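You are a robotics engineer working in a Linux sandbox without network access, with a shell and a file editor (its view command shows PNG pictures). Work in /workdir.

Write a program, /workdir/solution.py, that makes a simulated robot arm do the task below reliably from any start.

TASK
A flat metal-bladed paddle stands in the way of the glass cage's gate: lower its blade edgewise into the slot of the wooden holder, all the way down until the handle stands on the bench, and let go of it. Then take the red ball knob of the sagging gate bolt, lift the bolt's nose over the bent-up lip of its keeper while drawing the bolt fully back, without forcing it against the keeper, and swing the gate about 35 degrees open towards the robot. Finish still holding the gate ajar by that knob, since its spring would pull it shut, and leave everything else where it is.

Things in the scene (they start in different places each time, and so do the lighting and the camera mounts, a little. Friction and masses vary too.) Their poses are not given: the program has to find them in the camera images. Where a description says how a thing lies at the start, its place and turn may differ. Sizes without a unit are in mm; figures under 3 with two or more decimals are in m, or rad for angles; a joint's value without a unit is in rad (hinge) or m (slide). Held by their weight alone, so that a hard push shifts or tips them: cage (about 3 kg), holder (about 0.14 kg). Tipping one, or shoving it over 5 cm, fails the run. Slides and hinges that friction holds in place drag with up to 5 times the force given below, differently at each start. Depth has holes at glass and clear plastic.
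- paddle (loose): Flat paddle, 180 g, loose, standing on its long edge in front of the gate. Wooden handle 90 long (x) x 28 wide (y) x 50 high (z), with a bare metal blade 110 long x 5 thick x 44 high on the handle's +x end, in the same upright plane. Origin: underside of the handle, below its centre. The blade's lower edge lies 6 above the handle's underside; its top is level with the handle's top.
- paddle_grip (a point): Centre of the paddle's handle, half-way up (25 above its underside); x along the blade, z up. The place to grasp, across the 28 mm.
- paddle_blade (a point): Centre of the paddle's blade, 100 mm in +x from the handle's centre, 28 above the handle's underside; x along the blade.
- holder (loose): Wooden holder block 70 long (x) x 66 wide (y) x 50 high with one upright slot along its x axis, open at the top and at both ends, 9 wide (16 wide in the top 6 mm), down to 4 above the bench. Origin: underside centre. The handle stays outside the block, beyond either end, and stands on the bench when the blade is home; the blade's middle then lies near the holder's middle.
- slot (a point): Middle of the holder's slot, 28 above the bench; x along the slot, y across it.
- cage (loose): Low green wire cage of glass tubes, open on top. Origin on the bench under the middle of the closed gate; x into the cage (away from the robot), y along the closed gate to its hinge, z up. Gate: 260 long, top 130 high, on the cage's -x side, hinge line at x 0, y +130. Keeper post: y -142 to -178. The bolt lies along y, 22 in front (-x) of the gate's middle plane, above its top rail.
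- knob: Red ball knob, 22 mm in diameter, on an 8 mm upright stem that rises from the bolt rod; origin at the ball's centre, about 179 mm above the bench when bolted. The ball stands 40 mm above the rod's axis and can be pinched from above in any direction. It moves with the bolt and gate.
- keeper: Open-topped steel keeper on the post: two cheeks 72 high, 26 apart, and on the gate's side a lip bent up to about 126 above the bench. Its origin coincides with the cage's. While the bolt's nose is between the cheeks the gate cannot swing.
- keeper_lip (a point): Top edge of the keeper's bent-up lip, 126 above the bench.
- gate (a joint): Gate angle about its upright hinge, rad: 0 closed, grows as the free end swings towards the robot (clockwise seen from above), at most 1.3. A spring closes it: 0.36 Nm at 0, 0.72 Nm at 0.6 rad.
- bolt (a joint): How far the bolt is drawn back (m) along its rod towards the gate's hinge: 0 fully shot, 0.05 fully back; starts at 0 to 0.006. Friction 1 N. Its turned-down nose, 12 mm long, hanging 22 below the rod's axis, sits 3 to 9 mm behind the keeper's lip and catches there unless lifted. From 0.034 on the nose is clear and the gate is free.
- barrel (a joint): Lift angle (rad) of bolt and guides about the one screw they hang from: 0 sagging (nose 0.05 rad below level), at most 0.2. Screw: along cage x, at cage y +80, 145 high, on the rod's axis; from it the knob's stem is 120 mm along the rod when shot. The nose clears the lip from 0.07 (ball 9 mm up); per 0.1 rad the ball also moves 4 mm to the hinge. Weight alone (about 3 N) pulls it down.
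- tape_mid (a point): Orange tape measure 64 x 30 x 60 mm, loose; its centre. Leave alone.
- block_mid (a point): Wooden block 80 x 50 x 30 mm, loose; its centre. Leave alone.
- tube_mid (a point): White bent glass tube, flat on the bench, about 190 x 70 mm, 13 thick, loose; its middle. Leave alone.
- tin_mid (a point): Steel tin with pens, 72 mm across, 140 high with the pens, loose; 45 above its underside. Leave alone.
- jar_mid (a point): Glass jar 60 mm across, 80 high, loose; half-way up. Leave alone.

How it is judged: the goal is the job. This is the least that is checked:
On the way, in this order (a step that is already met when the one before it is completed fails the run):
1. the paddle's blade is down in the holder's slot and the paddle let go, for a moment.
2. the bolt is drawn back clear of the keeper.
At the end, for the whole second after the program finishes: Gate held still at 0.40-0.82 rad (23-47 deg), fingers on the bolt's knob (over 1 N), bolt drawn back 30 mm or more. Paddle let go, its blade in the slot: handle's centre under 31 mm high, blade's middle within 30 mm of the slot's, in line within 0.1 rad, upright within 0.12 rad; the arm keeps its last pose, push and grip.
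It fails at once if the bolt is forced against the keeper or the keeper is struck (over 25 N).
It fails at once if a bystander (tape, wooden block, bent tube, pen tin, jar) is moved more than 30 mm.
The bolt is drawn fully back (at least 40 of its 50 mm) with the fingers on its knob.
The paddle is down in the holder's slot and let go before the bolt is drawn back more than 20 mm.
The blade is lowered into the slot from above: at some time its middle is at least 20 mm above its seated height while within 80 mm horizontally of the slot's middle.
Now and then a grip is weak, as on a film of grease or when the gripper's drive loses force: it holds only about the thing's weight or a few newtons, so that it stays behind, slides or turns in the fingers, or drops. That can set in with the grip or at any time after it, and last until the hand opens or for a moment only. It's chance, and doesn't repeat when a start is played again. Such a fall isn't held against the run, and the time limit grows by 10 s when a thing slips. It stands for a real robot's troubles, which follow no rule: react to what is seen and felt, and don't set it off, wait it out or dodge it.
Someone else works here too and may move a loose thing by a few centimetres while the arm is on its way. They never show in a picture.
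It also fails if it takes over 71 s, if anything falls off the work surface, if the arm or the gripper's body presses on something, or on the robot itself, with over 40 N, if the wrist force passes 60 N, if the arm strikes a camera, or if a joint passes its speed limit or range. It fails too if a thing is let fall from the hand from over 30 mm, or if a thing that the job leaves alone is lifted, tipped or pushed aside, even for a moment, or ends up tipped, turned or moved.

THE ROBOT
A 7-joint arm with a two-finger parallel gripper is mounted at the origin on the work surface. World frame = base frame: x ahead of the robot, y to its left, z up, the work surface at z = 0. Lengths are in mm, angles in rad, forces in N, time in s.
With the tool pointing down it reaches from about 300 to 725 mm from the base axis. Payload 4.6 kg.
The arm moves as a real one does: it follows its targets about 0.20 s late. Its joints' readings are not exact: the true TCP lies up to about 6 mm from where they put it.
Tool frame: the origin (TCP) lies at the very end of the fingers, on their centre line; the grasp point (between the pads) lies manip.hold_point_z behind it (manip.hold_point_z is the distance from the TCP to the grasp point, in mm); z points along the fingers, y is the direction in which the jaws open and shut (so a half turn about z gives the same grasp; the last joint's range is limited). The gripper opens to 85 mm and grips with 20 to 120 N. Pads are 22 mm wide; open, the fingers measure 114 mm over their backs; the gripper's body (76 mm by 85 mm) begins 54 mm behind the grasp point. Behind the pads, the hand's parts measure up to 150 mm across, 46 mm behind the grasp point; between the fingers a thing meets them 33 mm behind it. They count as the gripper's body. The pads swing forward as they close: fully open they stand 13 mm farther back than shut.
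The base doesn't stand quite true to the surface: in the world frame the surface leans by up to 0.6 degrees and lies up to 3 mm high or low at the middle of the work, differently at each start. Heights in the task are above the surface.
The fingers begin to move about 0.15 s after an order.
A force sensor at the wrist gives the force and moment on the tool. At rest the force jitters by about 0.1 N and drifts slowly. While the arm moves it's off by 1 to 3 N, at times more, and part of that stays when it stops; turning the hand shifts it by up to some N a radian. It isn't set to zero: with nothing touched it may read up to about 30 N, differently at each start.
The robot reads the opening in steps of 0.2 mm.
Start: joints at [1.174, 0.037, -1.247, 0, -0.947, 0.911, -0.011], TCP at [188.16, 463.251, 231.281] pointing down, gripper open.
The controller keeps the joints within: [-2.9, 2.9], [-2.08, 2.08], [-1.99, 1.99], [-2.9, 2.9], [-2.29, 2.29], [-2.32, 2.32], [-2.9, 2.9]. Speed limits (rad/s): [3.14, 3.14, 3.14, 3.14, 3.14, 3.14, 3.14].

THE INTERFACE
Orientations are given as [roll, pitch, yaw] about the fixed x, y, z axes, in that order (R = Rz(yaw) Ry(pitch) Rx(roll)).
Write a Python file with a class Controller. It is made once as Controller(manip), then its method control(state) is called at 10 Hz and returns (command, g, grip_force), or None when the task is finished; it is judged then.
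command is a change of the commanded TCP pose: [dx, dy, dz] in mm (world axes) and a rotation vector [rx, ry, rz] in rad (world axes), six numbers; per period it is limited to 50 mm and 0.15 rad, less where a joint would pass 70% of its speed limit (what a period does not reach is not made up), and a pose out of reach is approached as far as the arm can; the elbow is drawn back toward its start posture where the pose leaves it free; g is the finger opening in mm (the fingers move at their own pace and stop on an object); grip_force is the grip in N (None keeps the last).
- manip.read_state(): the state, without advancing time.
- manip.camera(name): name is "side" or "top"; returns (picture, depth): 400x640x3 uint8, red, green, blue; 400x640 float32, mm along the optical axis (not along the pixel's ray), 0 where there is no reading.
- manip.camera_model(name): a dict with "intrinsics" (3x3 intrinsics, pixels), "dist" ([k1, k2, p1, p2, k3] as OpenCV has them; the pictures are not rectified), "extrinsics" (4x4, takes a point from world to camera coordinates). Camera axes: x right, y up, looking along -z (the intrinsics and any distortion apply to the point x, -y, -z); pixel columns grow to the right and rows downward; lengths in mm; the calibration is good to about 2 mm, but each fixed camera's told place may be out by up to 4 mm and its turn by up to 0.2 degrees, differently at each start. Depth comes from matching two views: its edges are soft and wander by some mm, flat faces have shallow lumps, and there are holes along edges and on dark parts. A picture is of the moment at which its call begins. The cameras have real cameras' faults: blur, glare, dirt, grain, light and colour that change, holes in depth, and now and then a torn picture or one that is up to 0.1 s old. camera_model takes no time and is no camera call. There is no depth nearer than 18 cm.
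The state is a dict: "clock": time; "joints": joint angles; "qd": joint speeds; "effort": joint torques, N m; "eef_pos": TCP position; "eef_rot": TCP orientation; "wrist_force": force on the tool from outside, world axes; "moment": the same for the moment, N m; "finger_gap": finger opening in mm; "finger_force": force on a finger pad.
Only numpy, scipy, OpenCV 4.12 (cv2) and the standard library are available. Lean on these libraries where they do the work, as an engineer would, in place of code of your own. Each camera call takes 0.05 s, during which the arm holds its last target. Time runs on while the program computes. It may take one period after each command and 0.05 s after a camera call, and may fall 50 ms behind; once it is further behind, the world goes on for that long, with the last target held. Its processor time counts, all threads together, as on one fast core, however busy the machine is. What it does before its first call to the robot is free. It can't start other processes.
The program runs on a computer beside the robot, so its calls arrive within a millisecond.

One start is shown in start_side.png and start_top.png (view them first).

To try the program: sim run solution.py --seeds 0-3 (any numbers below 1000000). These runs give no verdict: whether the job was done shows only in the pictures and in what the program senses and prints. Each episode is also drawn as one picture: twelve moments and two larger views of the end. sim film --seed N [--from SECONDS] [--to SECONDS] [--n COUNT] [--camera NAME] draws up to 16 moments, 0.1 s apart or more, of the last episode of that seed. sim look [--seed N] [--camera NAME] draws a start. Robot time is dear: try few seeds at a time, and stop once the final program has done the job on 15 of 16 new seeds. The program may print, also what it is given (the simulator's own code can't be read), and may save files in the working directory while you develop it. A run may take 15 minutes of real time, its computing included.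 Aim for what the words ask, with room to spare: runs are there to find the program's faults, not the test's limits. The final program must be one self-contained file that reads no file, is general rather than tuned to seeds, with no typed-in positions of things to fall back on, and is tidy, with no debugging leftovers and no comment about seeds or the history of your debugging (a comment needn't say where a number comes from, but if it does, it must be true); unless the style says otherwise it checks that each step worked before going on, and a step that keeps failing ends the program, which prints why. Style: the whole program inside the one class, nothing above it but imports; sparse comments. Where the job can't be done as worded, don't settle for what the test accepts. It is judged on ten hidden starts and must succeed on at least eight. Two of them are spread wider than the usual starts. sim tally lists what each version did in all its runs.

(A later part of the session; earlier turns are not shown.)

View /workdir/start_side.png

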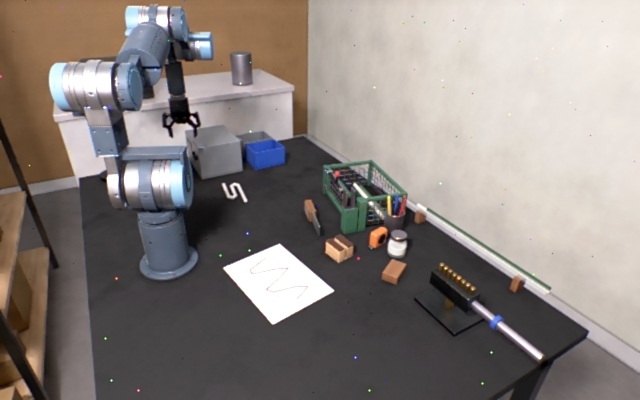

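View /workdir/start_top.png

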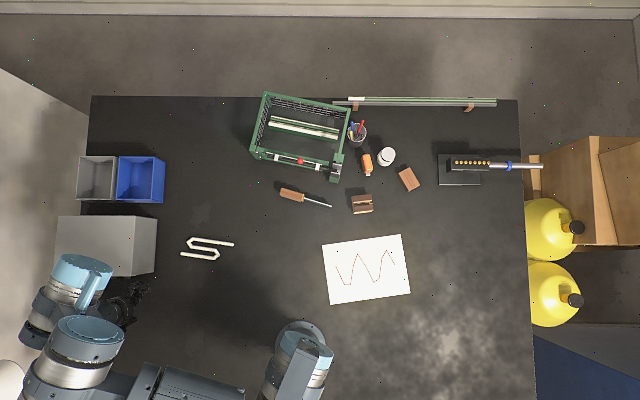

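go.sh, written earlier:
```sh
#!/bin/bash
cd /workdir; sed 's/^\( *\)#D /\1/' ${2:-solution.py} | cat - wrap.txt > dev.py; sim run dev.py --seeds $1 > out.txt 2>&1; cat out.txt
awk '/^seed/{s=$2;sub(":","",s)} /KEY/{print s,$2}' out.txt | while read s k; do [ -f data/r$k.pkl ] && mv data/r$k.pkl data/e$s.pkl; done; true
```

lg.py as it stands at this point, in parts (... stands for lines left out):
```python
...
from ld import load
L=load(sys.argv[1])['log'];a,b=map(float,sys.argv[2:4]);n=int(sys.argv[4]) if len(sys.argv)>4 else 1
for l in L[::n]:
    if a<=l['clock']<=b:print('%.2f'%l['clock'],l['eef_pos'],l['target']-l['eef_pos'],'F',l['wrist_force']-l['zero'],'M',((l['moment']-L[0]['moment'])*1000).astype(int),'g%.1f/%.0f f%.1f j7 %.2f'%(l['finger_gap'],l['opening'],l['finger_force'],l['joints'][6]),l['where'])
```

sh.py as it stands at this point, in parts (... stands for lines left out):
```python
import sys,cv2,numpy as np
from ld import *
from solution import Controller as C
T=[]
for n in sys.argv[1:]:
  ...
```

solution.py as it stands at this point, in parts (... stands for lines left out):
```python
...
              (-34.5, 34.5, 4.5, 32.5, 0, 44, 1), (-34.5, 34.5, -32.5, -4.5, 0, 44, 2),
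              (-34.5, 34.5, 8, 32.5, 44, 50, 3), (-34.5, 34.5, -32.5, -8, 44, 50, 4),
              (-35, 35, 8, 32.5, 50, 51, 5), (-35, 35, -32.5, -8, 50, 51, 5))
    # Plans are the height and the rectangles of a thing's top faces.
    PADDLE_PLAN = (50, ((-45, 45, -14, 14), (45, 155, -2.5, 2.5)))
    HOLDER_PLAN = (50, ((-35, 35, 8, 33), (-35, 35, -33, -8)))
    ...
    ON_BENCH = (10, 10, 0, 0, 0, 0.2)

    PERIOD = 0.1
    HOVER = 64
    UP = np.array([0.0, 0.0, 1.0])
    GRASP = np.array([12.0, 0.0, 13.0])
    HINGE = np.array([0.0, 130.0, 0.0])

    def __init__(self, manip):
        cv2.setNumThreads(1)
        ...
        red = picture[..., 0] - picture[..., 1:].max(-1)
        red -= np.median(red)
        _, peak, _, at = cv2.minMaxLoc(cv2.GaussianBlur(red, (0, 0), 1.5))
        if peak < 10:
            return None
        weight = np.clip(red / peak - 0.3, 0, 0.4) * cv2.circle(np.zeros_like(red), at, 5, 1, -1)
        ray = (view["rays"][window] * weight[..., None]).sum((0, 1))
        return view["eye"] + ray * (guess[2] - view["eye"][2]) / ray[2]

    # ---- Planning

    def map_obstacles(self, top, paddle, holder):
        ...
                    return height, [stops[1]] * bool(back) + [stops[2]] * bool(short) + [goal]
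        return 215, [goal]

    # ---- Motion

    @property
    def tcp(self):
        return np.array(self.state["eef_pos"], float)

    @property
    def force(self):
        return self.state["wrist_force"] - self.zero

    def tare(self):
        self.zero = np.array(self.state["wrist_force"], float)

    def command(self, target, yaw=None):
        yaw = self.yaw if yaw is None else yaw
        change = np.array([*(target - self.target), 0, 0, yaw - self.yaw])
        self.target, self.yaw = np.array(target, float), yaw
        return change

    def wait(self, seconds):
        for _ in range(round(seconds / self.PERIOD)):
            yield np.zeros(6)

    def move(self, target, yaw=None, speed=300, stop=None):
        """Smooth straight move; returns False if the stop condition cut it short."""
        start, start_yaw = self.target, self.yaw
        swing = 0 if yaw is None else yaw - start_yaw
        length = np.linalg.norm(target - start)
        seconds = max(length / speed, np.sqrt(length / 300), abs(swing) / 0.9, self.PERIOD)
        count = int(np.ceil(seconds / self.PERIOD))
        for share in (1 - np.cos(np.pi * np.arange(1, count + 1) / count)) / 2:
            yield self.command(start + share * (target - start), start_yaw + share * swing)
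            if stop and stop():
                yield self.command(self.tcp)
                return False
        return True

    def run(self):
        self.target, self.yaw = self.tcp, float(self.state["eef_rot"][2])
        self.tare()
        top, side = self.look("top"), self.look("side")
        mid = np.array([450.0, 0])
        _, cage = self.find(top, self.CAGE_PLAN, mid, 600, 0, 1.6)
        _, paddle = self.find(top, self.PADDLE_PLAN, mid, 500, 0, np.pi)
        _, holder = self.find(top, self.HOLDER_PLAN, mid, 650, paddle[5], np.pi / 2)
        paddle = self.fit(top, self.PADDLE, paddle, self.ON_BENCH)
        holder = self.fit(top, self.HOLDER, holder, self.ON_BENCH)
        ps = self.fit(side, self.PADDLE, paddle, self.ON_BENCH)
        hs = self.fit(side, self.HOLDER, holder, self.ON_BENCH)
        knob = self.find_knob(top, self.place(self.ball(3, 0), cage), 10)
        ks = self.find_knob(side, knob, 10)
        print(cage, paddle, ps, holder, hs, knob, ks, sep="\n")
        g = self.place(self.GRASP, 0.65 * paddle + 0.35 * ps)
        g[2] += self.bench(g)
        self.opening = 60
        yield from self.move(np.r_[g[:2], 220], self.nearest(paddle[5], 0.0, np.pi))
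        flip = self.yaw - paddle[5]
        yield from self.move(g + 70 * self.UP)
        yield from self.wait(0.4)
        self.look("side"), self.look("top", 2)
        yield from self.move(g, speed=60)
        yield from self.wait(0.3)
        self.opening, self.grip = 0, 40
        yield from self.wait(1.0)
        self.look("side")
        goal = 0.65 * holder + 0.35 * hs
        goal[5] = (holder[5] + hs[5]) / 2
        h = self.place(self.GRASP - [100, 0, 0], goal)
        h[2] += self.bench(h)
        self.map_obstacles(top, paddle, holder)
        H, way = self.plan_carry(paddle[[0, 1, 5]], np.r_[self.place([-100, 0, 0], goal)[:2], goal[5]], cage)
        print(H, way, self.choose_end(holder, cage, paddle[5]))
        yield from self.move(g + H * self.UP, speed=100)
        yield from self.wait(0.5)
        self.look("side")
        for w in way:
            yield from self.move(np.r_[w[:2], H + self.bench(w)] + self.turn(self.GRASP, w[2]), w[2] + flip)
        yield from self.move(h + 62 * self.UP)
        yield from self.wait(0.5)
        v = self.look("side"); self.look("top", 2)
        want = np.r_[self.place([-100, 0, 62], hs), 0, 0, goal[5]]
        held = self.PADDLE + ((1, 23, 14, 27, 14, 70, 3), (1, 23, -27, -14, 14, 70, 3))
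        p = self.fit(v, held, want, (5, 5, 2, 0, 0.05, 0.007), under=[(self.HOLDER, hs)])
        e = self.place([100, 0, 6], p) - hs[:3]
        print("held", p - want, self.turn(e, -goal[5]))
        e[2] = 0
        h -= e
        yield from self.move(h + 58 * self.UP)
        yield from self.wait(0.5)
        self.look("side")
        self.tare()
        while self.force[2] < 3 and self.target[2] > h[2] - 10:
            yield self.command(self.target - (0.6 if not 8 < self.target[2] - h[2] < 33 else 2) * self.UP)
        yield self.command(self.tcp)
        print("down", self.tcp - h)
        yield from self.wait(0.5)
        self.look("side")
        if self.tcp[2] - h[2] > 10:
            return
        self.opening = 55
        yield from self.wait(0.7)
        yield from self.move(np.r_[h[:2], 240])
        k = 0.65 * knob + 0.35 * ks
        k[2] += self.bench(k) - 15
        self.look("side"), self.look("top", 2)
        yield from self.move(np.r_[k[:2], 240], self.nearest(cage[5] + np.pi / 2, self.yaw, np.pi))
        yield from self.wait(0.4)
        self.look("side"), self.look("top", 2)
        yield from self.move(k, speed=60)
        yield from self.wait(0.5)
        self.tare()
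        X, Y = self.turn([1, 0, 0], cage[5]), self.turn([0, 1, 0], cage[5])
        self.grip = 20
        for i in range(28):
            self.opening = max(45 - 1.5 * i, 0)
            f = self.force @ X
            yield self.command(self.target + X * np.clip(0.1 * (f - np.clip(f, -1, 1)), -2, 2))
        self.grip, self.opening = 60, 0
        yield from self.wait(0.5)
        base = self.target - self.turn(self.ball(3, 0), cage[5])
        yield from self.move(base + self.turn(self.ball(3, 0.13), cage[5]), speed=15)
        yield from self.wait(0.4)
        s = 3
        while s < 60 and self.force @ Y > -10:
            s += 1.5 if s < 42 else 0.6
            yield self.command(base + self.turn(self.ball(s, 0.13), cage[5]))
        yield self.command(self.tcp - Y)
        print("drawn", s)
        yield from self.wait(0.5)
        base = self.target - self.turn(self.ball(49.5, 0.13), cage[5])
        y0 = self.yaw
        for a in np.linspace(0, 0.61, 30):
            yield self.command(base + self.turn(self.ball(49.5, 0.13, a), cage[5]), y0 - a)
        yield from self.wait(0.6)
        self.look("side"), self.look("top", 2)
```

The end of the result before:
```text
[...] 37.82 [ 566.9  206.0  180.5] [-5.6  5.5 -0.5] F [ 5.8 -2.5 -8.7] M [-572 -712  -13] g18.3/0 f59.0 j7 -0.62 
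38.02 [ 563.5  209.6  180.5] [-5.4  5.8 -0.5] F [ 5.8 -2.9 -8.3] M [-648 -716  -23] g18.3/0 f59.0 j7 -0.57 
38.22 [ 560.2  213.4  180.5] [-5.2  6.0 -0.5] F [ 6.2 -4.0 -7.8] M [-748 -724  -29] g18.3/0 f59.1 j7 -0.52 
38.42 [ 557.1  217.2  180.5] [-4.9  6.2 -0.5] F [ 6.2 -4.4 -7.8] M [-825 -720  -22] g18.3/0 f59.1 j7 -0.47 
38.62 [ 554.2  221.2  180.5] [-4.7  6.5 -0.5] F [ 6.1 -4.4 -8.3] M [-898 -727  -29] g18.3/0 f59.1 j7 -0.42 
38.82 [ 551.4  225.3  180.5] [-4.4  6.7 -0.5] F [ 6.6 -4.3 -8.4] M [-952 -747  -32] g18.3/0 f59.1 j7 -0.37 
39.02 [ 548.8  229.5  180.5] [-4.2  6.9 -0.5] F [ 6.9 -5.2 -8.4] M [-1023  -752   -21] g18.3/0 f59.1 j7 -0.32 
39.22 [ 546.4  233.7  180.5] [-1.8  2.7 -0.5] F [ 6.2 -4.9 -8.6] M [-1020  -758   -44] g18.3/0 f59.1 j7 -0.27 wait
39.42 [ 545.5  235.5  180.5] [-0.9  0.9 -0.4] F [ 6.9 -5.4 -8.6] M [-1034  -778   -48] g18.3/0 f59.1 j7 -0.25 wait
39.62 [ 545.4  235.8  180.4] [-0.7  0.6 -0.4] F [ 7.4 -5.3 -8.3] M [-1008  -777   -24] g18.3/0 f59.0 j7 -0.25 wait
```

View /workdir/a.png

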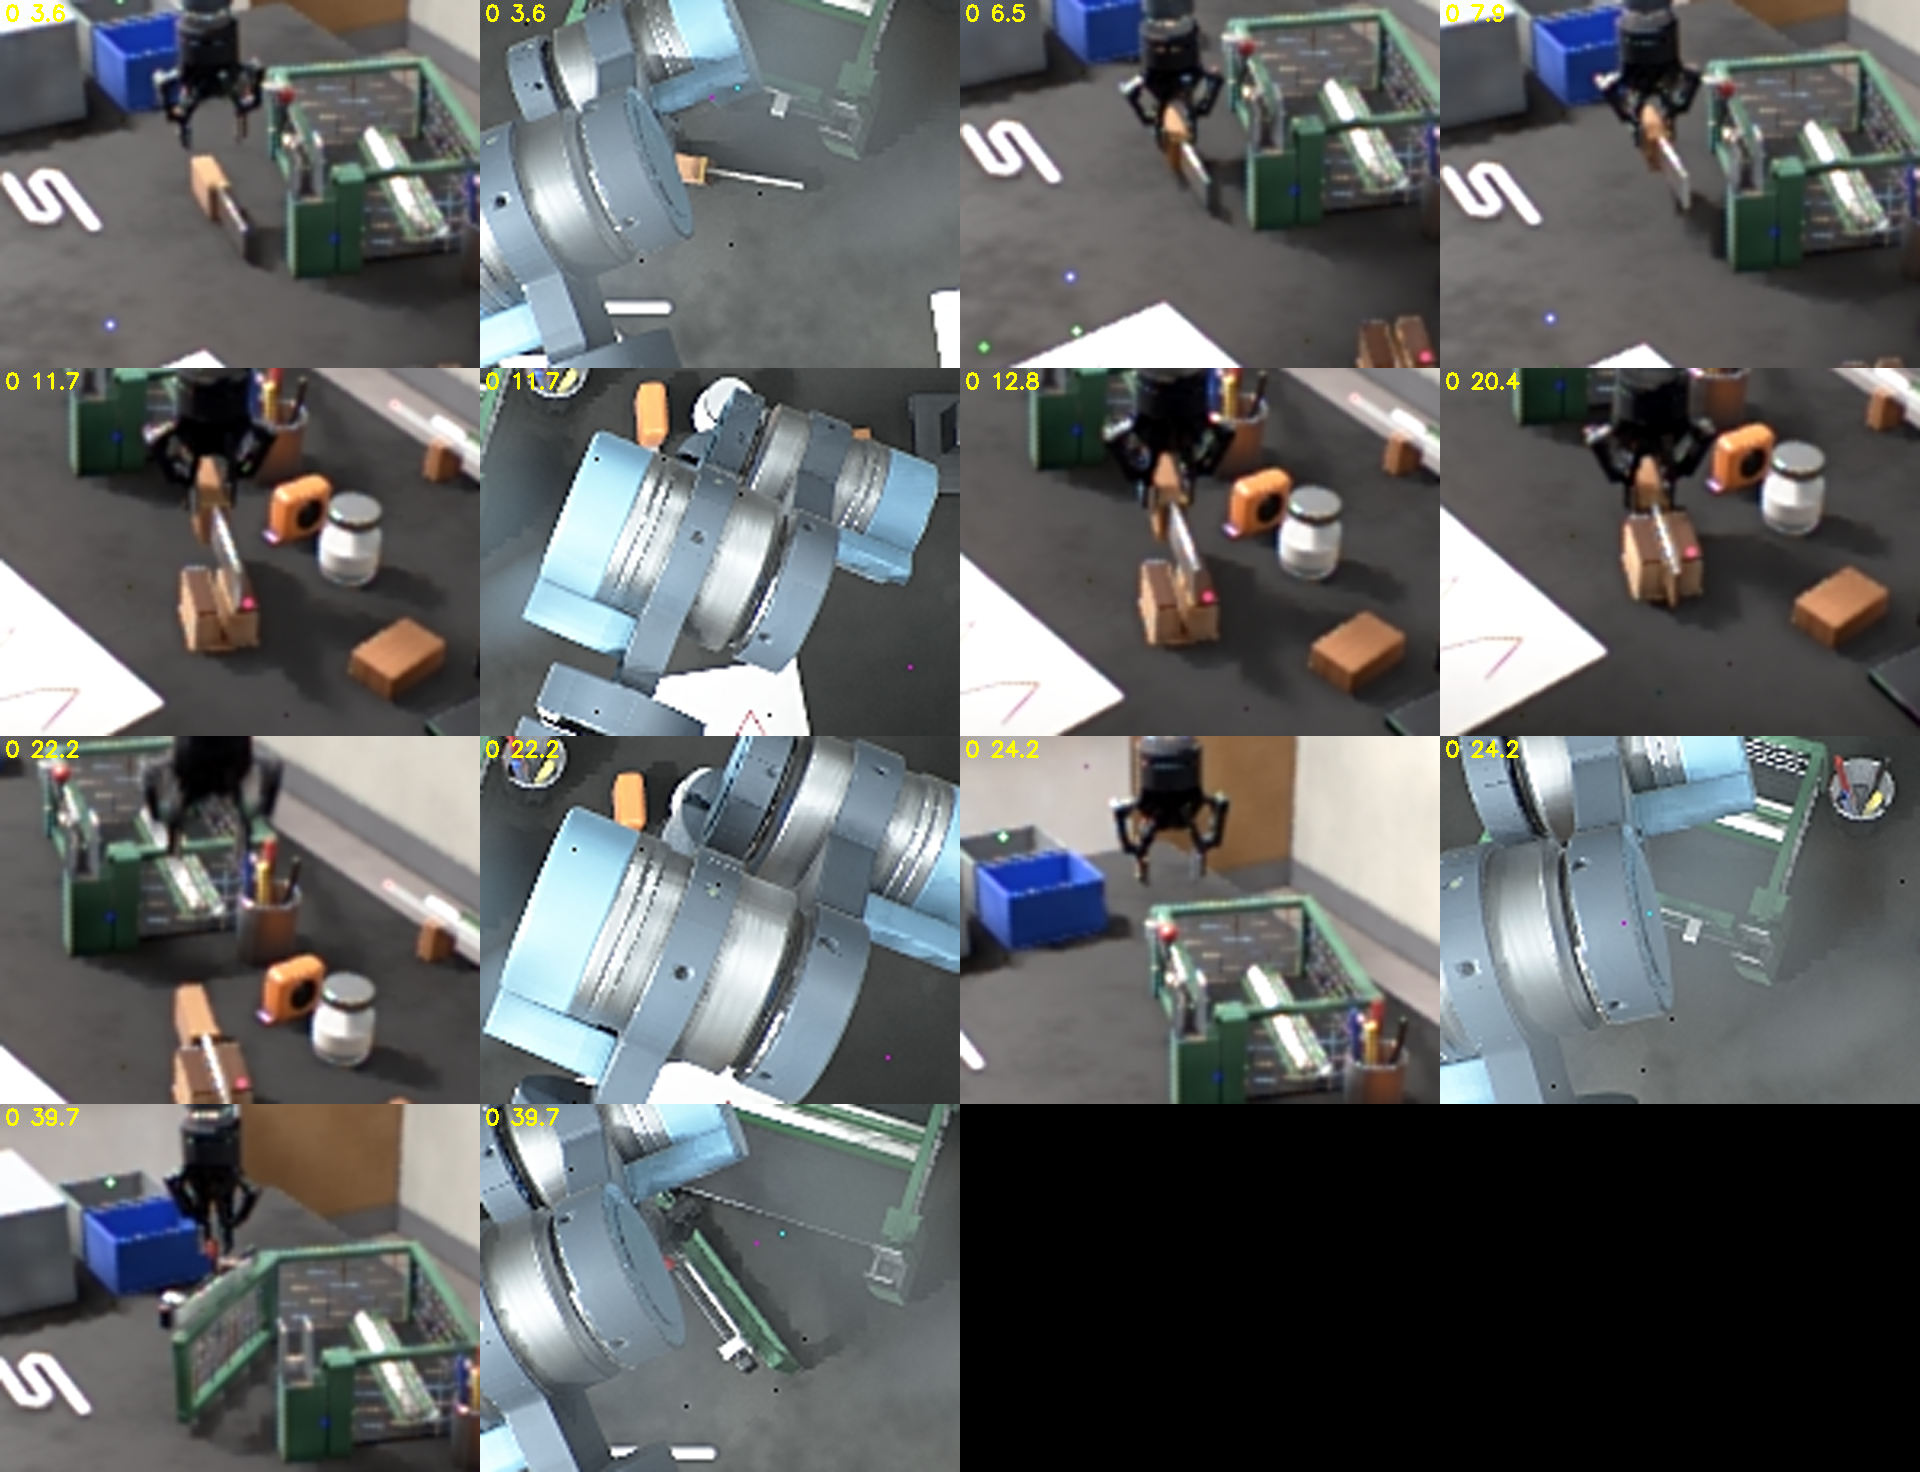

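```bash
cd /workdir; python3 - <<'E'
s=open('solution.py').read()
s=s[:s.index("    # ---- Motion")]
s=s.replace("GRASP = np.array([12.0, 0.0, 13.0])","GRASP = np.array([20.0, 0.0, 12.0])")
s=s.replace("    # Plans are","    HELD = PADDLE + ((9, 31, 14, 27, 13, 70, 3), (9, 31, -27, -14, 13, 70, 3))\n    # Plans are")
s=s.replace("    # ---- Planning",'''    def support(self, view, pose):
        """Shares of the handle and of the blade at this pose that the depth picture bears out."""
        shares = []
        for xs, zs in ((range(-35, 40, 5), range(10, 46, 5)), (range(90, 150, 5), range(31, 46, 3))):
            points = self.place([(x, 0, z) for x in xs for z in zs], pose)
            u, v = np.clip(self.project(view, points).round().astype(int), 0, [639, 399]).T
            shares.append(1 - np.mean(view["height"][v, u] < points[:, 2] - 20))
        return shares

    def locate(self, name, view, centre, radius, yaw, swing):
        boxes, plan = {"paddle": (self.PADDLE, self.PADDLE_PLAN), "cage": (None, self.CAGE_PLAN),
                       "holder": (self.HOLDER, self.HOLDER_PLAN)}[name]
        score, pose = self.find(view, plan, centre, radius, yaw, swing)
        #D print(' locate', name, round(score, 2), pose)
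        if score < 0.33:
            raise self.Failed(f"cannot find the {name}")
        return self.fit(view, boxes, pose, self.ON_BENCH) if boxes else pose

    def survey(self):
        """Find everything with both cameras while the arm is out of the way.

        world holds the best estimate of each thing, seen where the side camera puts it.
        """
        top, side = self.look("top"), self.look("side")
        ahead = np.array([450.0, 0.0])
        self.cage = self.locate("cage", top, ahead, 600, 0, np.pi / 2)
        paddle = self.locate("paddle", top, ahead, 600, 0, np.pi)
        holder = self.locate("holder", top, ahead, 650, paddle[5], np.pi / 2)
        knob = self.find_knob(top, self.place(self.ball(25, 0), self.cage), 15)
        self.bolt = np.clip(self.turn(knob - self.cage[:3], -self.cage[5])[1] - self.ball(0, 0)[1], 0, 50)
        self.seen = dict(paddle=self.fit(side, self.PADDLE, paddle, self.ON_BENCH),
                         holder=self.fit(side, self.HOLDER, holder, self.ON_BENCH),
                         knob=self.find_knob(side, knob, 8))
        self.world = {name: 0.6 * pose + 0.4 * self.seen[name]
                      for name, pose in (("paddle", paddle), ("holder", holder), ("knob", knob))}
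        self.map_obstacles(top, paddle, holder)
        #D print(' survey', self.bolt, self.world, {k: self.seen[k] - self.world[k] for k in self.seen})

    def follow(self, name, pose):
        """Take over a fresh side-camera pose if the thing has been moved."""
        change = pose - self.seen[name]
        #D print(' follow', name, change)
        moved = np.linalg.norm(change[:2]) > 5 or abs(change[5]) > 0.06
        if moved:
            self.seen[name], self.world[name] = pose, self.world[name] + change
        return moved

    def check_cage(self, side):
        #D print(' knob', self.find_knob(side, self.seen["knob"], 8) - self.seen["knob"])
        if np.linalg.norm(self.find_knob(side, self.seen["knob"], 8) - self.seen["knob"]) > 5:
            raise self.Failed("the cage has been moved")

    def stowed(self, paddle, holder):
        along, across, _ = self.turn(self.place([100, 0, 0], paddle) - holder[:3], -holder[5])
        skew = self.nearest(paddle[5] - holder[5], 0, np.pi)
        #D print(' stowed', along, across, skew, paddle[2])
        return abs(along) < 24 and abs(across) < 6 and abs(skew) < 0.09 and paddle[2] < 5

    # ---- Planning''')
s=s.replace("        if peak < 10:\n            return None","        if peak < 10:\n            raise self.Failed(\"cannot find the knob\")")
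s+='''    # ---- Motion

    @property
    def tcp(self):
        return np.array(self.state["eef_pos"], float)

    @property
    def force(self):
        return self.state["wrist_force"] - self.zero[:3]

    def command(self, target, yaw=None):
        yaw = self.yaw if yaw is None else yaw
        change = np.array([*(target - self.target), 0, 0, yaw - self.yaw])
        self.target, self.yaw = np.array(target, float), yaw
        return change

    def wait(self, seconds):
        for _ in range(round(seconds / self.PERIOD)):
            yield np.zeros(6)

    def settle(self):
        for _ in range(12):
            if np.linalg.norm(self.tcp - self.target) < 1:
                return
            yield np.zeros(6)
        if np.linalg.norm(self.tcp - self.target) > 4:
            self.target, self.yaw = self.tcp, self.nearest(self.state["eef_rot"][2], self.yaw)
            raise self.Failed("the arm cannot reach its target")

    def feel(self, count=3):
        readings = []
        for _ in range(count):
            yield np.zeros(6)
            readings.append([*self.state["wrist_force"], *self.state["moment"]])
        return np.mean(readings, 0) - self.zero

    def tare(self, count=2):
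        self.zero = self.zero + (yield from self.feel(count))

    def move(self, target, yaw=None, speed=280, limit=20, check=None):
        """Smooth straight move that gives up on meeting a force over the limit."""
        start, start_yaw = self.target, self.yaw
        swing = 0 if yaw is None else yaw - start_yaw
        length = np.linalg.norm(target - start)
        seconds = max(length / speed, np.sqrt(length / 250), abs(swing) / 0.7, self.PERIOD)
        count = int(np.ceil(seconds / self.PERIOD))
        for share in (1 - np.cos(np.pi * np.arange(1, count + 1) / count)) / 2:
            yield self.command(start + share * (target - start), start_yaw + share * swing)
            if self.force @ (start - target) > limit * length:
                yield self.command(self.tcp + 3 * (start - target) / length)
                raise self.Failed("the hand met something on its way")
            if check:
                check()

    def probe(self, direction, distance, speed, threshold, check=None):
        """Creep along a direction; returns whether something was touched."""
        count = max(int(np.ceil(distance / speed / self.PERIOD)), 0)
        for _ in range(count):
            yield self.command(self.target + direction * distance / count)
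            if check:
                check()
            if self.force @ direction < -threshold:
                yield self.command(self.target + direction * ((self.tcp - self.target) @ direction))
                return True
        return False

    def give(self, slack=1.5):
        """A small step that eases the force on the hand."""
        return np.clip(0.06 * (self.force - np.clip(self.force, -slack, slack)), -1, 1)

    def pinch(self, width, grip):
        """Close gently, giving way to the thing, then squeeze."""
        self.grip = 20
        for self.opening in np.arange(width + 12, width - 7, -3):
            yield self.command(self.target + self.give())
        self.opening, self.grip = 0, grip
        for _ in range(5):
            yield self.command(self.target + self.give())

    def release(self, opening):
        self.opening = opening
        yield from self.wait(0.5)

    def wrist_yaw(self, *stations):
        """Tool yaw for the first (place, heading) that best centres the last joint over all."""
        twists = [np.arctan2(place[1], place[0]) - heading for place, heading in stations]
        return stations[0][1] + np.pi * np.round(np.mean(twists) / np.pi)

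    def above(self, point, height):
        return np.array([point[0], point[1], self.bench(point) + height])

    def travel(self, point, yaw):
        """Take the empty hand over everything to a place above the point."""
        yield from self.move(self.above(self.target, self.CRUISE))
        goal = self.above(point, self.CRUISE)
        middle = (self.target + goal) / 2
        if np.linalg.norm(middle[:2]) < 330:
            middle[:2] *= 380 / np.linalg.norm(middle[:2])
            yield from self.move(middle, (self.yaw + yaw) / 2)
        yield from self.move(goal, yaw)

    # ---- The paddle

    def hand_on(self, paddle, height):
        """TCP that holds a paddle, given as x, y, yaw, at this height."""
        return self.above(paddle, height) + self.turn(self.GRASP, paddle[2])

    def seat(self, holder):
        """x, y, yaw of the paddle when it is home."""
        yaw = self.nearest(holder[5], self.heading, np.pi)
        return np.append(holder[:2] + self.turn([-100, 0, 0], yaw)[:2], yaw)

    def check_paddle(self):
        if not 23 < self.state["finger_gap"] < 32:
            raise self.Failed("the paddle is not between the fingers")

    def pick_paddle(self):
        self.opening = 56
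        for attempt in range(4):
            paddle, holder = self.world["paddle"][[0, 1, 5]], self.world["holder"]
            if attempt == 0:
                self.heading = self.nearest(self.choose_end(holder, self.cage, paddle[2]), paddle[2])
                self.twist = self.wrist_yaw((paddle, paddle[2]), (self.seat(holder), self.heading)) - paddle[2]
                yield from self.travel(self.hand_on(paddle, 0), paddle[2] + self.twist)
            yield from self.move(self.hand_on(paddle, 62), paddle[2] + self.twist, speed=140, limit=10)
            yield from self.settle()
            side = self.look("side")
            self.check_cage(side)
            last = self.seen["paddle"]
            if not self.follow("paddle", self.locate("paddle", side, last, 140, last[5], 0.6)):
                break
        else:
            raise self.Failed("the paddle does not keep still")
        yield from self.tare()
        yield from self.move(self.hand_on(paddle, 0), speed=50, limit=6)
        yield from self.settle()
        yield from self.pinch(28, 70)
        self.check_paddle()
        self.holding = True

    def carry_paddle(self):
        start, seat = self.world["paddle"][[0, 1, 5]], self.seat(self.world["holder"])
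        height, stops = self.plan_carry(start, seat, self.cage)
        #D print(' carry', height, stops)
        yield from self.move(self.hand_on(start, height), speed=90, check=self.check_paddle)
        yield from self.settle()
        #D print(' lifted', self.force, self.support(self.look('side', 3), self.seen['paddle'] + [0, 0, height, 0, 0, 0]))
        for stop in stops:
            yield from self.move(self.hand_on(stop, height), stop[2] + self.twist, speed=200,
                                 limit=10, check=self.check_paddle)

    def aim_blade(self):
        """Line the blade up with the slot as the side camera sees them both."""
        for _ in range(4):
            seat = self.seat(self.world["holder"])
            yield from self.move(self.hand_on(seat, self.HOVER), seat[2] + self.twist, speed=120,
                                 limit=10, check=self.check_paddle)
            yield from self.settle()
            side, holder = self.look("side"), self.seen["holder"]
            wanted = np.r_[holder[:3] + self.turn([-100, 0, self.HOVER], seat[2]), 0, 0, seat[2]]
            now = self.fit(side, self.HOLDER, holder, self.ON_BENCH, over=[(self.HELD, wanted)])
            score, rough = self.find(side, self.HOLDER_PLAN, holder, 90, holder[5], 0.6)
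            #D print(' rough', score, rough - holder)
            if np.linalg.norm(rough[:2] - now[:2]) > 20:
                now = self.fit(side, self.HOLDER, rough, self.ON_BENCH, over=[(self.HELD, wanted)])
            if not self.follow("holder", now):
                break
        else:
            raise self.Failed("the holder does not keep still")
        held = self.fit(side, self.HELD, wanted, (5, 5, 2, 0, 0.03, 0.004), under=[(self.HOLDER, holder)])
        miss = self.place([100, 0, 28], held) - self.place([100, 0, 28], wanted)
        #D print(' held', held - wanted, 'miss', self.turn(miss, -seat[2]), self.support(side, held))
        #D self.shots[-1].update(holder=holder, wanted=wanted, world=self.world['holder'])
        yield from self.move(self.target - [*miss[:2], 14], check=self.check_paddle)
        yield from self.settle()

    def insert_blade(self):
        """Feel for the slot, stepping sideways wherever the blade lands on wood."""
        across = self.turn([0, 1, 0], self.yaw - self.twist)
        aim, floor = self.target, self.bench(self.target) + self.GRASP[2]
        yield from self.tare()
        for shift in (0, 2.7, -2.7, 5.4, -5.4):
            yield from self.move(np.append((aim + shift * across)[:2], self.target[2]))
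            yield from self.settle()
            blocked = yield from self.probe(-self.UP, self.target[2] - floor - 28, 9, 2, self.check_paddle)
            if not blocked:
                break
            #D print(' BLOCKED', shift, self.tcp[2] - floor, self.turn((yield from self.feel()).reshape(2, 3), self.twist - self.yaw).ravel())
            yield from self.move(self.target + 4 * self.UP)
        else:
            raise self.Failed("the blade does not enter the slot")
        #D yield from self.wait(0.4); p0 = self.tcp; t0 = self.target
        #D for sg in (1, -1):
        #D     for i in range(30):
        #D         yield self.command(self.target + sg * across * 0.3)
        #D         m = self.turn(self.state['moment'] - self.zero[3:], self.twist - self.yaw)
        #D         if m[0] * sg > 0.05: break
        #D     hit = (self.tcp - p0) @ across; yield self.command(np.append(self.tcp[:2], t0[2])); yield from self.wait(.2)
        #D     print(' WALL', sg, round(hit, 2), round((self.tcp - p0) @ across, 2), m, p0)
        #D yield from self.move(self.target + 1.5 * across)
        landed = yield from self.probe(-self.UP, self.target[2] - floor - 6, 20, 4, self.check_paddle)
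        if not landed:
            landed = yield from self.probe(-self.UP, 18, 6, 4, self.check_paddle)
        #D print(' landed', landed, self.tcp[2] - floor, self.force, self.state['clock'])
        if not landed or self.tcp[2] - floor > 8:
            raise self.Failed("the handle does not come down on the bench")

    def stow_paddle(self):
        if self.stowed(self.world["paddle"], self.world["holder"]):
            return
        yield from self.pick_paddle()
        yield from self.carry_paddle()
        yield from self.aim_blade()
        yield from self.insert_blade()
        self.holding = False
        yield from self.release(46)
        yield from self.move(self.above(self.target, self.CRUISE))
        side = self.look("side")
        x, y, yaw = self.seat(self.seen["holder"])
        paddle = self.fit(side, self.PADDLE[:2], np.array([x, y, 0, 0, 0, yaw]), (8, 8, 0, 0, 0, 0.03),
                          over=[(self.HOLDER, self.seen["holder"])])
        #D print(' support', self.support(side, paddle))
        if min(self.support(side, paddle)) < 0.5 or not self.stowed(paddle, self.seen["holder"]):
            raise self.Failed("the paddle does not stand in the slot")

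    # ---- The gate

    def check_knob(self):
        if not 14 < self.state["finger_gap"] < 26:
            raise self.Failed("the knob is not between the fingers")

    def take_knob(self):
        """Pinch the ball across the gate, after a light touch has shown just where it is."""
        knob, yaw = self.world["knob"], self.cage[5]
        inward, along = self.turn(np.eye(3)[:2], yaw)
        self.opening = 50
        yield from self.travel(knob, self.wrist_yaw((knob, yaw + np.pi / 2), (knob, yaw + np.pi / 2 - self.AJAR)))
        yield from self.settle()
        self.check_cage(self.look("side", 3))
        yield from self.tare()
        yield from self.move(self.above(knob, knob[2] - 17), speed=45, limit=6)
        for _ in range(3):
            yield from self.settle()
            yield from self.tare()
            if not (yield from self.probe(inward, 30, 9, 1.5)):
                raise self.Failed("the finger does not find the knob")
            (push, side, _), (_, _, twist) = self.turn((yield from self.feel(4)).reshape(2, 3), -yaw)
            reach = self.state["finger_gap"] / 2
            offset = np.clip((1000 * twist + reach * side) / max(-push, 2), -12, 12)
            #D print(' touch', push, side, twist, offset, (self.tcp - knob) @ inward - reach + 11)
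            yield from self.move(self.target - (reach - 10.5) * inward)
            yield from self.move(self.target + offset * along)
            if abs(offset) < 9:
                break
        yield from self.pinch(21, 50)
        self.check_knob()

    def draw_bolt(self):
        """Lift the nose over the lip, draw the bolt to its stop and let it sag again."""
        yaw, bolt = self.cage[5], self.bolt
        inward, along = self.turn(np.eye(3)[:2], yaw)
        origin = self.target - self.turn(self.ball(bolt, 0), yaw)
        yield from self.move(origin + self.turn(self.ball(bolt, self.LIFT), yaw), speed=18, limit=14,
                             check=self.check_knob)
        yield from self.wait(0.2)
        #D print(' raised', self.turn(self.force, -yaw))
        while self.force @ along > -9:
            if bolt > 60:
                raise self.Failed("the bolt does not follow the hand")
            bolt += 2.0 if 16 < bolt < 41 else 0.7
            origin += inward * (self.give() @ inward)
            yield self.command(origin + self.turn(self.ball(bolt, self.LIFT), yaw))
            self.check_knob()
        bolt -= (self.target - self.tcp) @ along
        #D print(' drawn', bolt, self.turn(self.force, -yaw))
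        yield self.command(self.tcp - 0.3 * along)
        if bolt < 43:
            raise self.Failed("the bolt catches before it is fully back")
        yield from self.wait(0.2)
        origin = self.target - self.turn(self.ball(50, self.LIFT), yaw)
        for barrel in np.linspace(self.LIFT, 0, 11)[1:]:
            origin += self.give(3) * [1, 1, self.force[2] > 0]
            yield self.command(origin + self.turn(self.ball(50, barrel), yaw))
            self.check_knob()

    def swing_gate(self):
        yaw, tool_yaw = self.cage[5], self.yaw
        origin = self.target - self.turn(self.ball(50, 0), yaw)
        for gate in self.AJAR * (1 - np.cos(np.pi * np.minimum(np.arange(1, 34) / 28, 1))) / 2:
            # Keep the bolt lightly against its stop and the guides resting on theirs.
            pull, draw, lift = self.turn(self.force, gate - yaw)
            if abs(pull) > 16:
                raise self.Failed("the gate does not swing freely")
            ease = [0, draw - np.clip(draw, -5, -1.5), lift - np.clip(lift, -2, 2)]
            origin += self.turn(np.clip(0.04 * np.array(ease), -0.4, 0.4), yaw - gate)
            yield self.command(origin + self.turn(self.ball(50, 0, gate), yaw), tool_yaw - gate)
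            self.check_knob()
        pull = self.turn((yield from self.feel())[:3], self.AJAR - yaw)[0]
        self.check_knob()
        #D print(' ajar', self.turn(self.force, self.AJAR - yaw), self.state['finger_gap'], self.state['finger_force']); self.look('side', 2); self.look('top', 2)
        if pull < 2:
            raise self.Failed("the gate's spring is not felt")

    def open_gate(self):
        yield from self.take_knob()
        yield from self.draw_bolt()
        yield from self.swing_gate()

    # ---- The job

    def recover(self):
        """Let go safely, clear the cameras' view and look again."""
        if self.holding and self.state["finger_gap"] > 20:
            yield from self.settle()
            yield from self.probe(-self.UP, self.target[2] - self.bench(self.target) - 4, 15, 5)
        yield from self.release(50)
        yield from self.travel(self.home, self.yaw)
        yield from self.settle()

    def run(self):
        self.home = self.target = self.tcp
        self.yaw = float(self.state["eef_rot"][2])
        self.zero = np.r_[self.state["wrist_force"], self.state["moment"]]
        for tries_left in range(4, -1, -1):
            try:
                self.holding = False
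                self.survey()
                yield from self.stow_paddle()
                yield from self.open_gate()
                return
            except self.Failed as reason:
                if not tries_left:
                    raise
                print(f"Trying again at {self.state['clock']:.1f} s: {reason}")
                yield from self.recover()
'''
s=s.replace("    HOVER = 64\n","    HOVER = 64\n    CRUISE = 222\n    LIFT = 0.135\n    AJAR = np.radians(35)\n")
open('work.py','w').write(s)
E
sed -i 's/${2:-solution.py}/${2:-work.py}/' go.sh; sed -i "s/l\['wrist_force'\]-l\['zero'\]/l['wrist_force']-l['zero'][:3]/; s/L\[0\]\['moment'\]/l['zero'][3:]/" lg.py; sed -i 's/from solution/from work/' sh.py; time ./go.sh 1-4
```

```text
seed 1: ran (54.78 s, 1.23 s of it while the program computed)
  peaks (forces smoothed over 0.04 s; joint_speed as a share of its limit): {'wrist_N': 23.24, 'joint_speed': 0.44}
  printed:
    KEY 541906
     locate cage 0.68 [583.813 254.426   0.      0.      0.      0.009]
     locate paddle 0.77 [453.584 239.836   0.      0.      0.     -1.602]
     locate holder 0.78 [ 468.    -446.       0.       0.       0.      -1.541]
     survey 6.073410752228831 {'paddle': array([457.424, 237.167,   0.   ,   0.   ,   0.   ,  -1.621]), 'holder': array([ 469.55 , -451.359,    0.   ,    0.   ,    0.   ,   -1.537]), 'knob': array([568.215, 218.933, 180.202])} {'paddle': array([ 2.866, -3.218,  0.   ,  0.   ,  0.   , -0.001]), 'holder': array([ 2.911, -4.415,  0.   ,  0.   ,  0.   ,  0.015]), 'knob': array([6.047, 0.698, 0.   ])}
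     stowed -588.8934584669778 2.907881719488651 -0.08398221171376363 0.0
     knob [0.332 2.293 0.   ]
     locate paddle 0.54 [455.361 223.831   0.      0.      0.     -1.612]
     follow paddle [ 1.393  0.168  0.     0.     0.    -0.012]
     carry 64 [array([417.425, 236.799,  -1.621]), array([ 466.149, -351.417,   -1.537])]
     lifted [-0.089  0.136 -2.068] [np.float64(1.0), np.float64(1.0)]
     rough 0.3662588596343994 [-12.  -10.    0.    0.    0.   -0.2]
     follow holder [ 0.221 -0.766  0.     0.     0.     0.001]
     held [-0.297  2.463 -4.002  0.    -0.04  -0.003] miss [-3.683 -0.478  0.01 ] [np.float64(1.0), np.float64(1.0)]
     WALL 1 8.41 8.71 [-0.173  0.026 -0.056] [ 467.552 -374.954   36.606]
     WALL -1 8.7 8.75 [-0.165 -0.012 -0.06 ] [ 467.552 -374.954   36.606]
     landed True 1.2134252124020222 [-4.412 -1.697  9.982] 25.15
     support [np.float64(1.0), np.float64(1.0)]
     stowed 7.081339379484214 11.017473190454252 -0.026166364596321712 0.0
    Trying again at 26.6 s: the paddle does not stand in the slot
     locate cage 0.66 [583.813 254.426   0.      0.      0.      0.009]
     locate paddle 0.6 [ 476.788 -350.047    0.       0.       0.      -1.542]
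     locate holder 0.57 [ 478.    -446.       0.       0.       0.      -1.495]
     survey 6.169219946813932 {'paddle': array([ 477.783, -356.068,    0.   ,    0.   ,    0.   ,   -1.529]), 'holder': array([ 480.078, -451.015,    0.   ,    0.   ,    0.   ,   -1.529]), 'knob': array([568.131, 218.943, 180.202])} {'paddle': array([ 2.879, -3.954,  0.   ,  0.   ,  0.   , -0.008]), 'holder': array([ 2.774, -5.198,  0.   ,  0.   ,  0.   , -0.003]), 'knob': array([5.882, 0.569, 0.   ])}
     stowed 5.039847162793907 1.6488016377224728 -0.00011466071137533618 0.0
     knob [-0.672  1.196  0.   ]
     touch -4.917305771357659 1.1052522983224882 -0.03532012532494522 -1.5590163701881787 -1.5286477982844726
     raised [ 2.035 -1.604 -5.553]
     drawn 52.98767110629782 [ 1.309 -9.488 -2.336]
     ajar [ 7.887 -0.895  2.963] 18.908 49.79537308216095
seed 2: ran (48.7 s, 1.4 s of it while the program computed)
  peaks (forces smoothed over 0.04 s; joint_speed as a share of its limit): {'wrist_N': 13.94, 'joint_speed': 0.34}; upsets: ['holder was moved 19 mm at 24.8 s']
  printed:
    KEY 869844
     locate cage 0.61 [583.625  44.178   0.      0.      0.      0.069]
     locate paddle 0.82 [477.845  35.696   0.      0.      0.     -1.502]
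     locate holder 0.81 [ 420.    -416.       0.       0.       0.      -1.762]
     survey 3.4983008541345626 {'paddle': array([476.057,  36.561,   0.   ,   0.   ,   0.   ,  -1.501]), 'holder': array([ 419.947, -417.098,    0.   ,    0.   ,    0.   ,   -1.801]), 'knob': array([564.916,   4.348, 180.202])} {'paddle': array([-2.469, -0.799,  0.   ,  0.   ,  0.   ,  0.001]), 'holder': array([-1.488,  1.36 ,  0.   ,  0.   ,  0.   , -0.005]), 'knob': array([-2.182, -0.286,  0.   ])}
     stowed -358.97359680083343 -19.218497270211156 0.3000044353130362 0.0
     knob [-0.064  0.815  0.   ]
     locate paddle 0.53 [470.328  21.521   0.      0.      0.     -1.51 ]
     follow paddle [  0.808 -13.988   0.      0.      0.     -0.01 ]
     knob [0.346 1.177 0.   ]
     locate paddle 0.51 [469.69  21.57   0.     0.     0.    -1.51]
     follow paddle [-0.62  10.13   0.     0.     0.    -0.001]
     knob [-2.214  2.732  0.   ]
     locate paddle 0.53 [470.467  21.833   0.      0.      0.     -1.521]
     follow paddle [  0.642 -10.668   0.      0.      0.     -0.004]
     knob [0.391 0.74  0.   ]
     locate paddle 0.5 [467.13   22.99    0.      0.      0.     -1.494]
     follow paddle [-0.946 13.443  0.     0.     0.     0.   ]
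    Trying again at 9.2 s: the paddle does not keep still
     locate cage 0.6 [583.625  44.178   0.      0.      0.      0.069]
     locate paddle 0.77 [477.845  35.696   0.      0.      0.     -1.502]
     locate holder 0.8 [ 420.    -416.       0.       0.       0.      -1.772]
     survey 3.601511683254131 {'paddle': array([476.06 ,  36.568,   0.   ,   0.   ,   0.   ,  -1.501]), 'holder': array([ 419.972, -417.081,    0.   ,    0.   ,    0.   ,   -1.801]), 'knob': array([564.928,   4.451, 180.202])} {'paddle': array([-2.461, -0.866,  0.   ,  0.   ,  0.   ,  0.001]), 'holder': array([-1.459,  1.343,  0.   ,  0.   ,  0.   , -0.004]), 'knob': array([-2.065, -0.279,  0.   ])}
     stowed -358.93654583492446 -19.50768925082347 0.3003842891260522 0.0
     knob [-0.278  0.757  0.   ]
     locate paddle 0.55 [470.375  21.464   0.      0.      0.     -1.51 ]
     follow paddle [ 0.132 -7.15   0.     0.     0.    -0.012]
     knob [-0.74   1.146  0.   ]
     locate paddle 0.51 [470.595  20.486   0.      0.      0.     -1.522]
     follow paddle [0.295 2.238 0.    0.    0.    0.001]
     carry 64 [array([436.287,  26.652,  -1.513]), array([ 442.831, -319.729,   -1.801])]
     lifted [ 0.199 -0.183 -1.511] [np.float64(1.0), np.float64(1.0)]
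     rough 0.5534637570381165 [ 10.   -26.     0.     0.     0.    -0.22]
     follow holder [16.937 -8.907  0.     0.     0.     0.005]
     rough 0.46428000926971436 [ -8.   -12.     0.     0.     0.    -0.08]
     follow holder [-0.54   0.573  0.     0.     0.     0.009]
     held [ 4.774  3.227  0.531  0.    -0.03   0.003] miss [-5.083  4.186  3.472] [np.float64(1.0), np.float64(1.0)]
     BLOCKED 0 37.45630659776606 [-1.477 -1.261  8.281 -0.205 -0.131 -0.057]
     BLOCKED 2.7 37.426461966891246 [-3.616 -4.627 12.259 -0.911  0.139 -0.214]
     WALL 1 8.43 8.73 [-0.167  0.025 -0.057] [ 447.022 -351.33    40.322]
     WALL -1 8.74 8.85 [-0.192 -0.041 -0.069] [ 447.022 -351.33    40.322]
     landed True 0.2061139711024751 [-5.966 -2.17  13.876] 40.65
     support [np.float64(1.0), np.float64(1.0)]
     stowed -2.407153860127641 9.75804231940609 0.022268559635089558 0.0
    Trying again at 42.1 s: the paddle does not stand in the slot
    Stopped: the arm cannot reach its target
seed 3: stopped at 65.98 s: the force at the wrist passed 60 N (65.98 s, 2.07 s of it while the program computed)
  peaks (forces smoothed over 0.04 s; joint_speed as a share of its limit): {'wrist_N': 80.03, 'joint_speed': 0.41}; upsets: ['holder was moved 25 mm at 12.1 s']
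  printed:
    KEY 612458
     locate cage 0.59 [603.385 204.457   0.      0.      0.      0.529]
     locate paddle 0.77 [492.438 122.093   0.      0.      0.     -1.242]
     locate holder 0.77 [ 562.    -400.       0.       0.       0.      -1.563]
     survey 6.0045442322192315 {'paddle': array([494.007, 124.772,   0.   ,   0.   ,   0.   ,  -1.253]), 'holder': array([ 563.607, -400.948,    0.   ,    0.   ,    0.   ,   -1.557]), 'knob': array([603.682, 164.904, 180.202])} {'paddle': array([ 0.506,  1.389,  0.   ,  0.   ,  0.   , -0.001]), 'holder': array([0.241, 2.659, 0.   , 0.   , 0.   , 0.005]), 'knob': array([2.359, 4.077, 0.   ])}
     stowed -431.2239492861851 -32.335893269381195 0.3040037783639824 0.0
     knob [ 0.591 -0.083  0.   ]
     locate paddle 0.48 [488.256 116.691   0.      0.      0.     -1.254]
     follow paddle [-0.513 -0.627  0.     0.     0.     0.001]
     carry 64 [array([ 562.214, -300.958,   -1.557])]
     lifted [-0.015 -0.095 -2.703] [np.float64(1.0), np.float64(1.0)]
     rough 0.4039912819862366 [-20.    14.     0.     0.     0.    -0.14]
     follow holder [-5.426 27.339  0.     0.     0.    -0.014]
     rough 0.4513140022754669 [-12.   -14.     0.     0.     0.    -0.01]
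     follow holder [ 0.628 -1.743  0.     0.     0.    -0.025]
     held [ 6.302  1.541 -0.733  0.     0.002 -0.001] miss [-1.487  6.169 -0.941] [np.float64(1.0), np.float64(1.0)]
     BLOCKED 0 35.90612414266259 [-1.347 -1.384  8.971 -0.237 -0.243 -0.071]
     BLOCKED 2.7 36.02998067128576 [-3.265 -8.846 15.518 -1.72  -0.174 -0.477]
     WALL 1 8.41 8.7 [-0.152  0.02  -0.076] [ 549.48  -294.895   35.245]
     WALL -1 8.72 8.81 [-0.156 -0.029 -0.069] [ 549.48  -294.895   35.245]
     landed True -1.33058221102333 [-5.434 -2.333 13.952] 28.6917
     support [np.float64(1.0), np.float64(1.0)]
     stowed 4.920215105620836 6.254457375404098 0.014265909400639654 0.0
    Trying again at 30.2 s: the paddle does not stand in the slot
     locate cage 0.6 [603.385 204.457   0.      0.      0.      0.529]
     locate paddle 0.62 [ 561.888 -276.026    0.       0.       0.      -1.562]
     locate holder 0.56 [ 562.    -378.       0.       0.       0.      -0.035]
     survey 6.018374500401336 {'paddle': array([ 562.928, -275.302,    0.   ,    0.   ,    0.   ,   -1.563]), 'holder': array([ 560.611, -378.25 ,    0.   ,    0.   ,    0.   ,   -0.007]), 'knob': array([603.647, 164.861, 180.202])} {'paddle': array([-0.167,  0.394,  0.   ,  0.   ,  0.   ,  0.001]), 'holder': array([2.528, 2.786, 0.   , 0.   , 0.   , 0.007]), 'knob': array([2.395, 4.04 , 0.   ])}
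     stowed 3.0621527231610046 2.9721699794371554 -1.5560043572023212 0.0
     knob [-0.033  0.118  0.   ]
     locate paddle 0.37 [ 552.688 -280.79     0.       0.       0.      -1.362]
     follow paddle [-0.139 -0.274  0.     0.     0.     0.002]
     carry 64 [array([ 460.613, -377.537,   -0.007])]
     lifted [ 0.41   0.357 -2.238] [np.float64(1.0), np.float64(1.0)]
     rough 0.4187323749065399 [ -6.   -22.     0.     0.     0.     0.06]
     follow holder [ 3.735 -1.395  0.     0.     0.    -0.003]
     held [ 2.204 -0.908 -1.075  0.     0.025 -0.   ] miss [ 2.877 -0.935 -3.575] [np.float64(1.0), np.float64(1.0)]
     BLOCKED 0 44.290677550063855 [-0.687  0.043  5.059  0.04  -0.378  0.028]
     BLOCKED 2.7 44.2723610164861 [-0.518  0.159  5.501  0.059 -0.453  0.037]
     BLOCKED -2.7 44.23529119163444 [-0.734  0.174  5.424  0.058 -0.412  0.039]
     BLOCKED 5.4 44.129599801599085 [-2.115  0.77   8.772  0.164 -0.334  0.075]
     BLOCKED -5.4 44.06915792380677 [-1.955  0.884  9.19   0.168 -0.336  0.068]
    Trying again at 57.2 s: the blade does not enter the slot
     locate cage 0.59 [603.385 204.457   0.      0.      0.      0.529]
     locate paddle 0.54 [414.    548.      0.      0.      0.     -3.142]
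     locate holder 0.56 [ 564.    -378.       0.       0.       0.      -4.709]
     survey 5.948625247778729 {'paddle': array([405.594, 537.06 ,   0.   ,   0.   ,   0.   ,  -3.037]), 'holder': array([ 564.32 , -378.603,    0.   ,    0.   ,    0.   ,   -4.699]), 'knob': array([603.711, 164.907, 180.202])} {'paddle': array([-16.055, -14.55 ,   0.   ,   0.   ,   0.   ,   0.226]), 'holder': array([1.013, 2.812, 0.   , 0.   , 0.   , 0.024]), 'knob': array([2.389, 4.17 , 0.   ])}
     stowed 908.6705748290682 245.78220482553732 -1.4798991179356813 0.0
seed 4: ran (57.31 s, 1.21 s of it while the program computed)
  peaks (forces smoothed over 0.04 s; joint_speed as a share of its limit): {'wrist_N': 18.74, 'joint_speed': 0.43}
  printed:
    KEY 643560
     locate cage 0.61 [579.869 250.124   0.      0.      0.      0.319]
     locate paddle 0.81 [474.373 195.151   0.      0.      0.     -1.452]
     locate holder 0.75 [ 494.    -238.       0.       0.       0.      -1.607]
     survey 7.754024351627621 {'paddle': array([472.681, 194.126,   0.   ,   0.   ,   0.   ,  -1.441]), 'holder': array([ 495.312, -239.179,    0.   ,    0.   ,    0.   ,   -1.572]), 'knob': array([570.438, 212.745, 180.202])} {'paddle': array([-1.463, -1.26 ,  0.   ,  0.   ,  0.   ,  0.007]), 'holder': array([ 0.213, -1.487,  0.   ,  0.   ,  0.   ,  0.008]), 'knob': array([-1.602,  1.941,  0.   ])}
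     stowed -334.12401867363224 -10.264915954959292 0.13093281166751014 0.0
     knob [ 2.494 -1.613  0.   ]
     locate paddle 0.47 [466.766 179.911   0.      0.      0.     -1.444]
     follow paddle [ 1.876 -6.606  0.     0.     0.    -0.011]
     knob [ 1.496 -2.336  0.   ]
     locate paddle 0.46 [468.199 175.242   0.      0.      0.     -1.425]
     follow paddle [-0.012 -4.24   0.     0.     0.     0.004]
     carry 64 [array([ 495.471, -139.179,   -1.572])]
     lifted [-0.147 -0.06  -1.888] [np.float64(1.0), np.float64(1.0)]
     rough 0.3993642330169678 [ -8.   -10.     0.     0.     0.    -0.12]
     follow holder [-0.115 -0.28   0.     0.     0.     0.006]
     held [-4.33   2.527  0.658  0.    -0.026 -0.001] miss [-3.286 -4.424  3.261] [np.float64(1.0), np.float64(1.0)]
     BLOCKED 0 37.75738960977251 [-2.18  -2.196 13.138 -0.395 -0.261 -0.119]
     BLOCKED 2.7 37.88476443701463 [-3.965 -5.097 15.959 -1.041  0.066 -0.236]
     WALL 1 8.45 8.78 [-0.189  0.017 -0.052] [ 497.265 -162.276   44.12 ]
     WALL -1 8.78 8.86 [-0.218 -0.049 -0.071] [ 497.265 -162.276   44.12 ]
     landed True 0.6428125067364725 [-3.231 -0.777 10.797] 27.5833
     support [np.float64(1.0), np.float64(1.0)]
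     stowed -3.8605388202075024 9.320943575804941 -0.019362887606939383 0.0
    Trying again at 29.1 s: the paddle does not stand in the slot
     locate cage 0.61 [579.869 250.124   0.      0.      0.      0.319]
     locate paddle 0.63 [ 505.888 -134.026    0.       0.       0.      -1.562]
     locate holder 0.59 [ 502.    -238.       0.       0.       0.      -1.587]
     survey 7.729300787918753 {'paddle': array([ 506.123, -134.853,    0.   ,    0.   ,    0.   ,   -1.571]), 'holder': array([ 504.306, -239.222,    0.   ,    0.   ,    0.   ,   -1.558]), 'knob': array([570.508, 212.751, 180.202])} {'paddle': array([ 0.353, -1.041,  0.   ,  0.   ,  0.   , -0.007]), 'holder': array([ 0.937, -2.042,  0.   ,  0.   ,  0.   ,  0.021]), 'knob': array([-1.507,  1.985,  0.   ])}
     stowed -4.346185320131541 1.8560198458850545 -0.012623738391604356 0.0
     knob [ 0.697 -0.876  0.   ]
     touch -4.57342723553507 -0.3934452132745306 0.018432960053865632 1.877971082254552 3.014140667496381
     raised [ 0.247 -0.131 -5.889]
     drawn 52.50230312303296 [  0.254 -10.726  -1.494]
     ajar [ 5.479 -3.247  1.984] 18.745 49.68538820743561
seed 1 drawn, picture: /workdir/pics/film_19_1.png
seed 2 drawn, picture: /workdir/pics/film_19_2.png
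seed 3 drawn, picture: /workdir/pics/film_19_3.png
seed 4 drawn, picture: /workdir/pics/film_19_4.png
4 run

real	1m37.209s
user	0m0.054s
sys	0m0.028s
```

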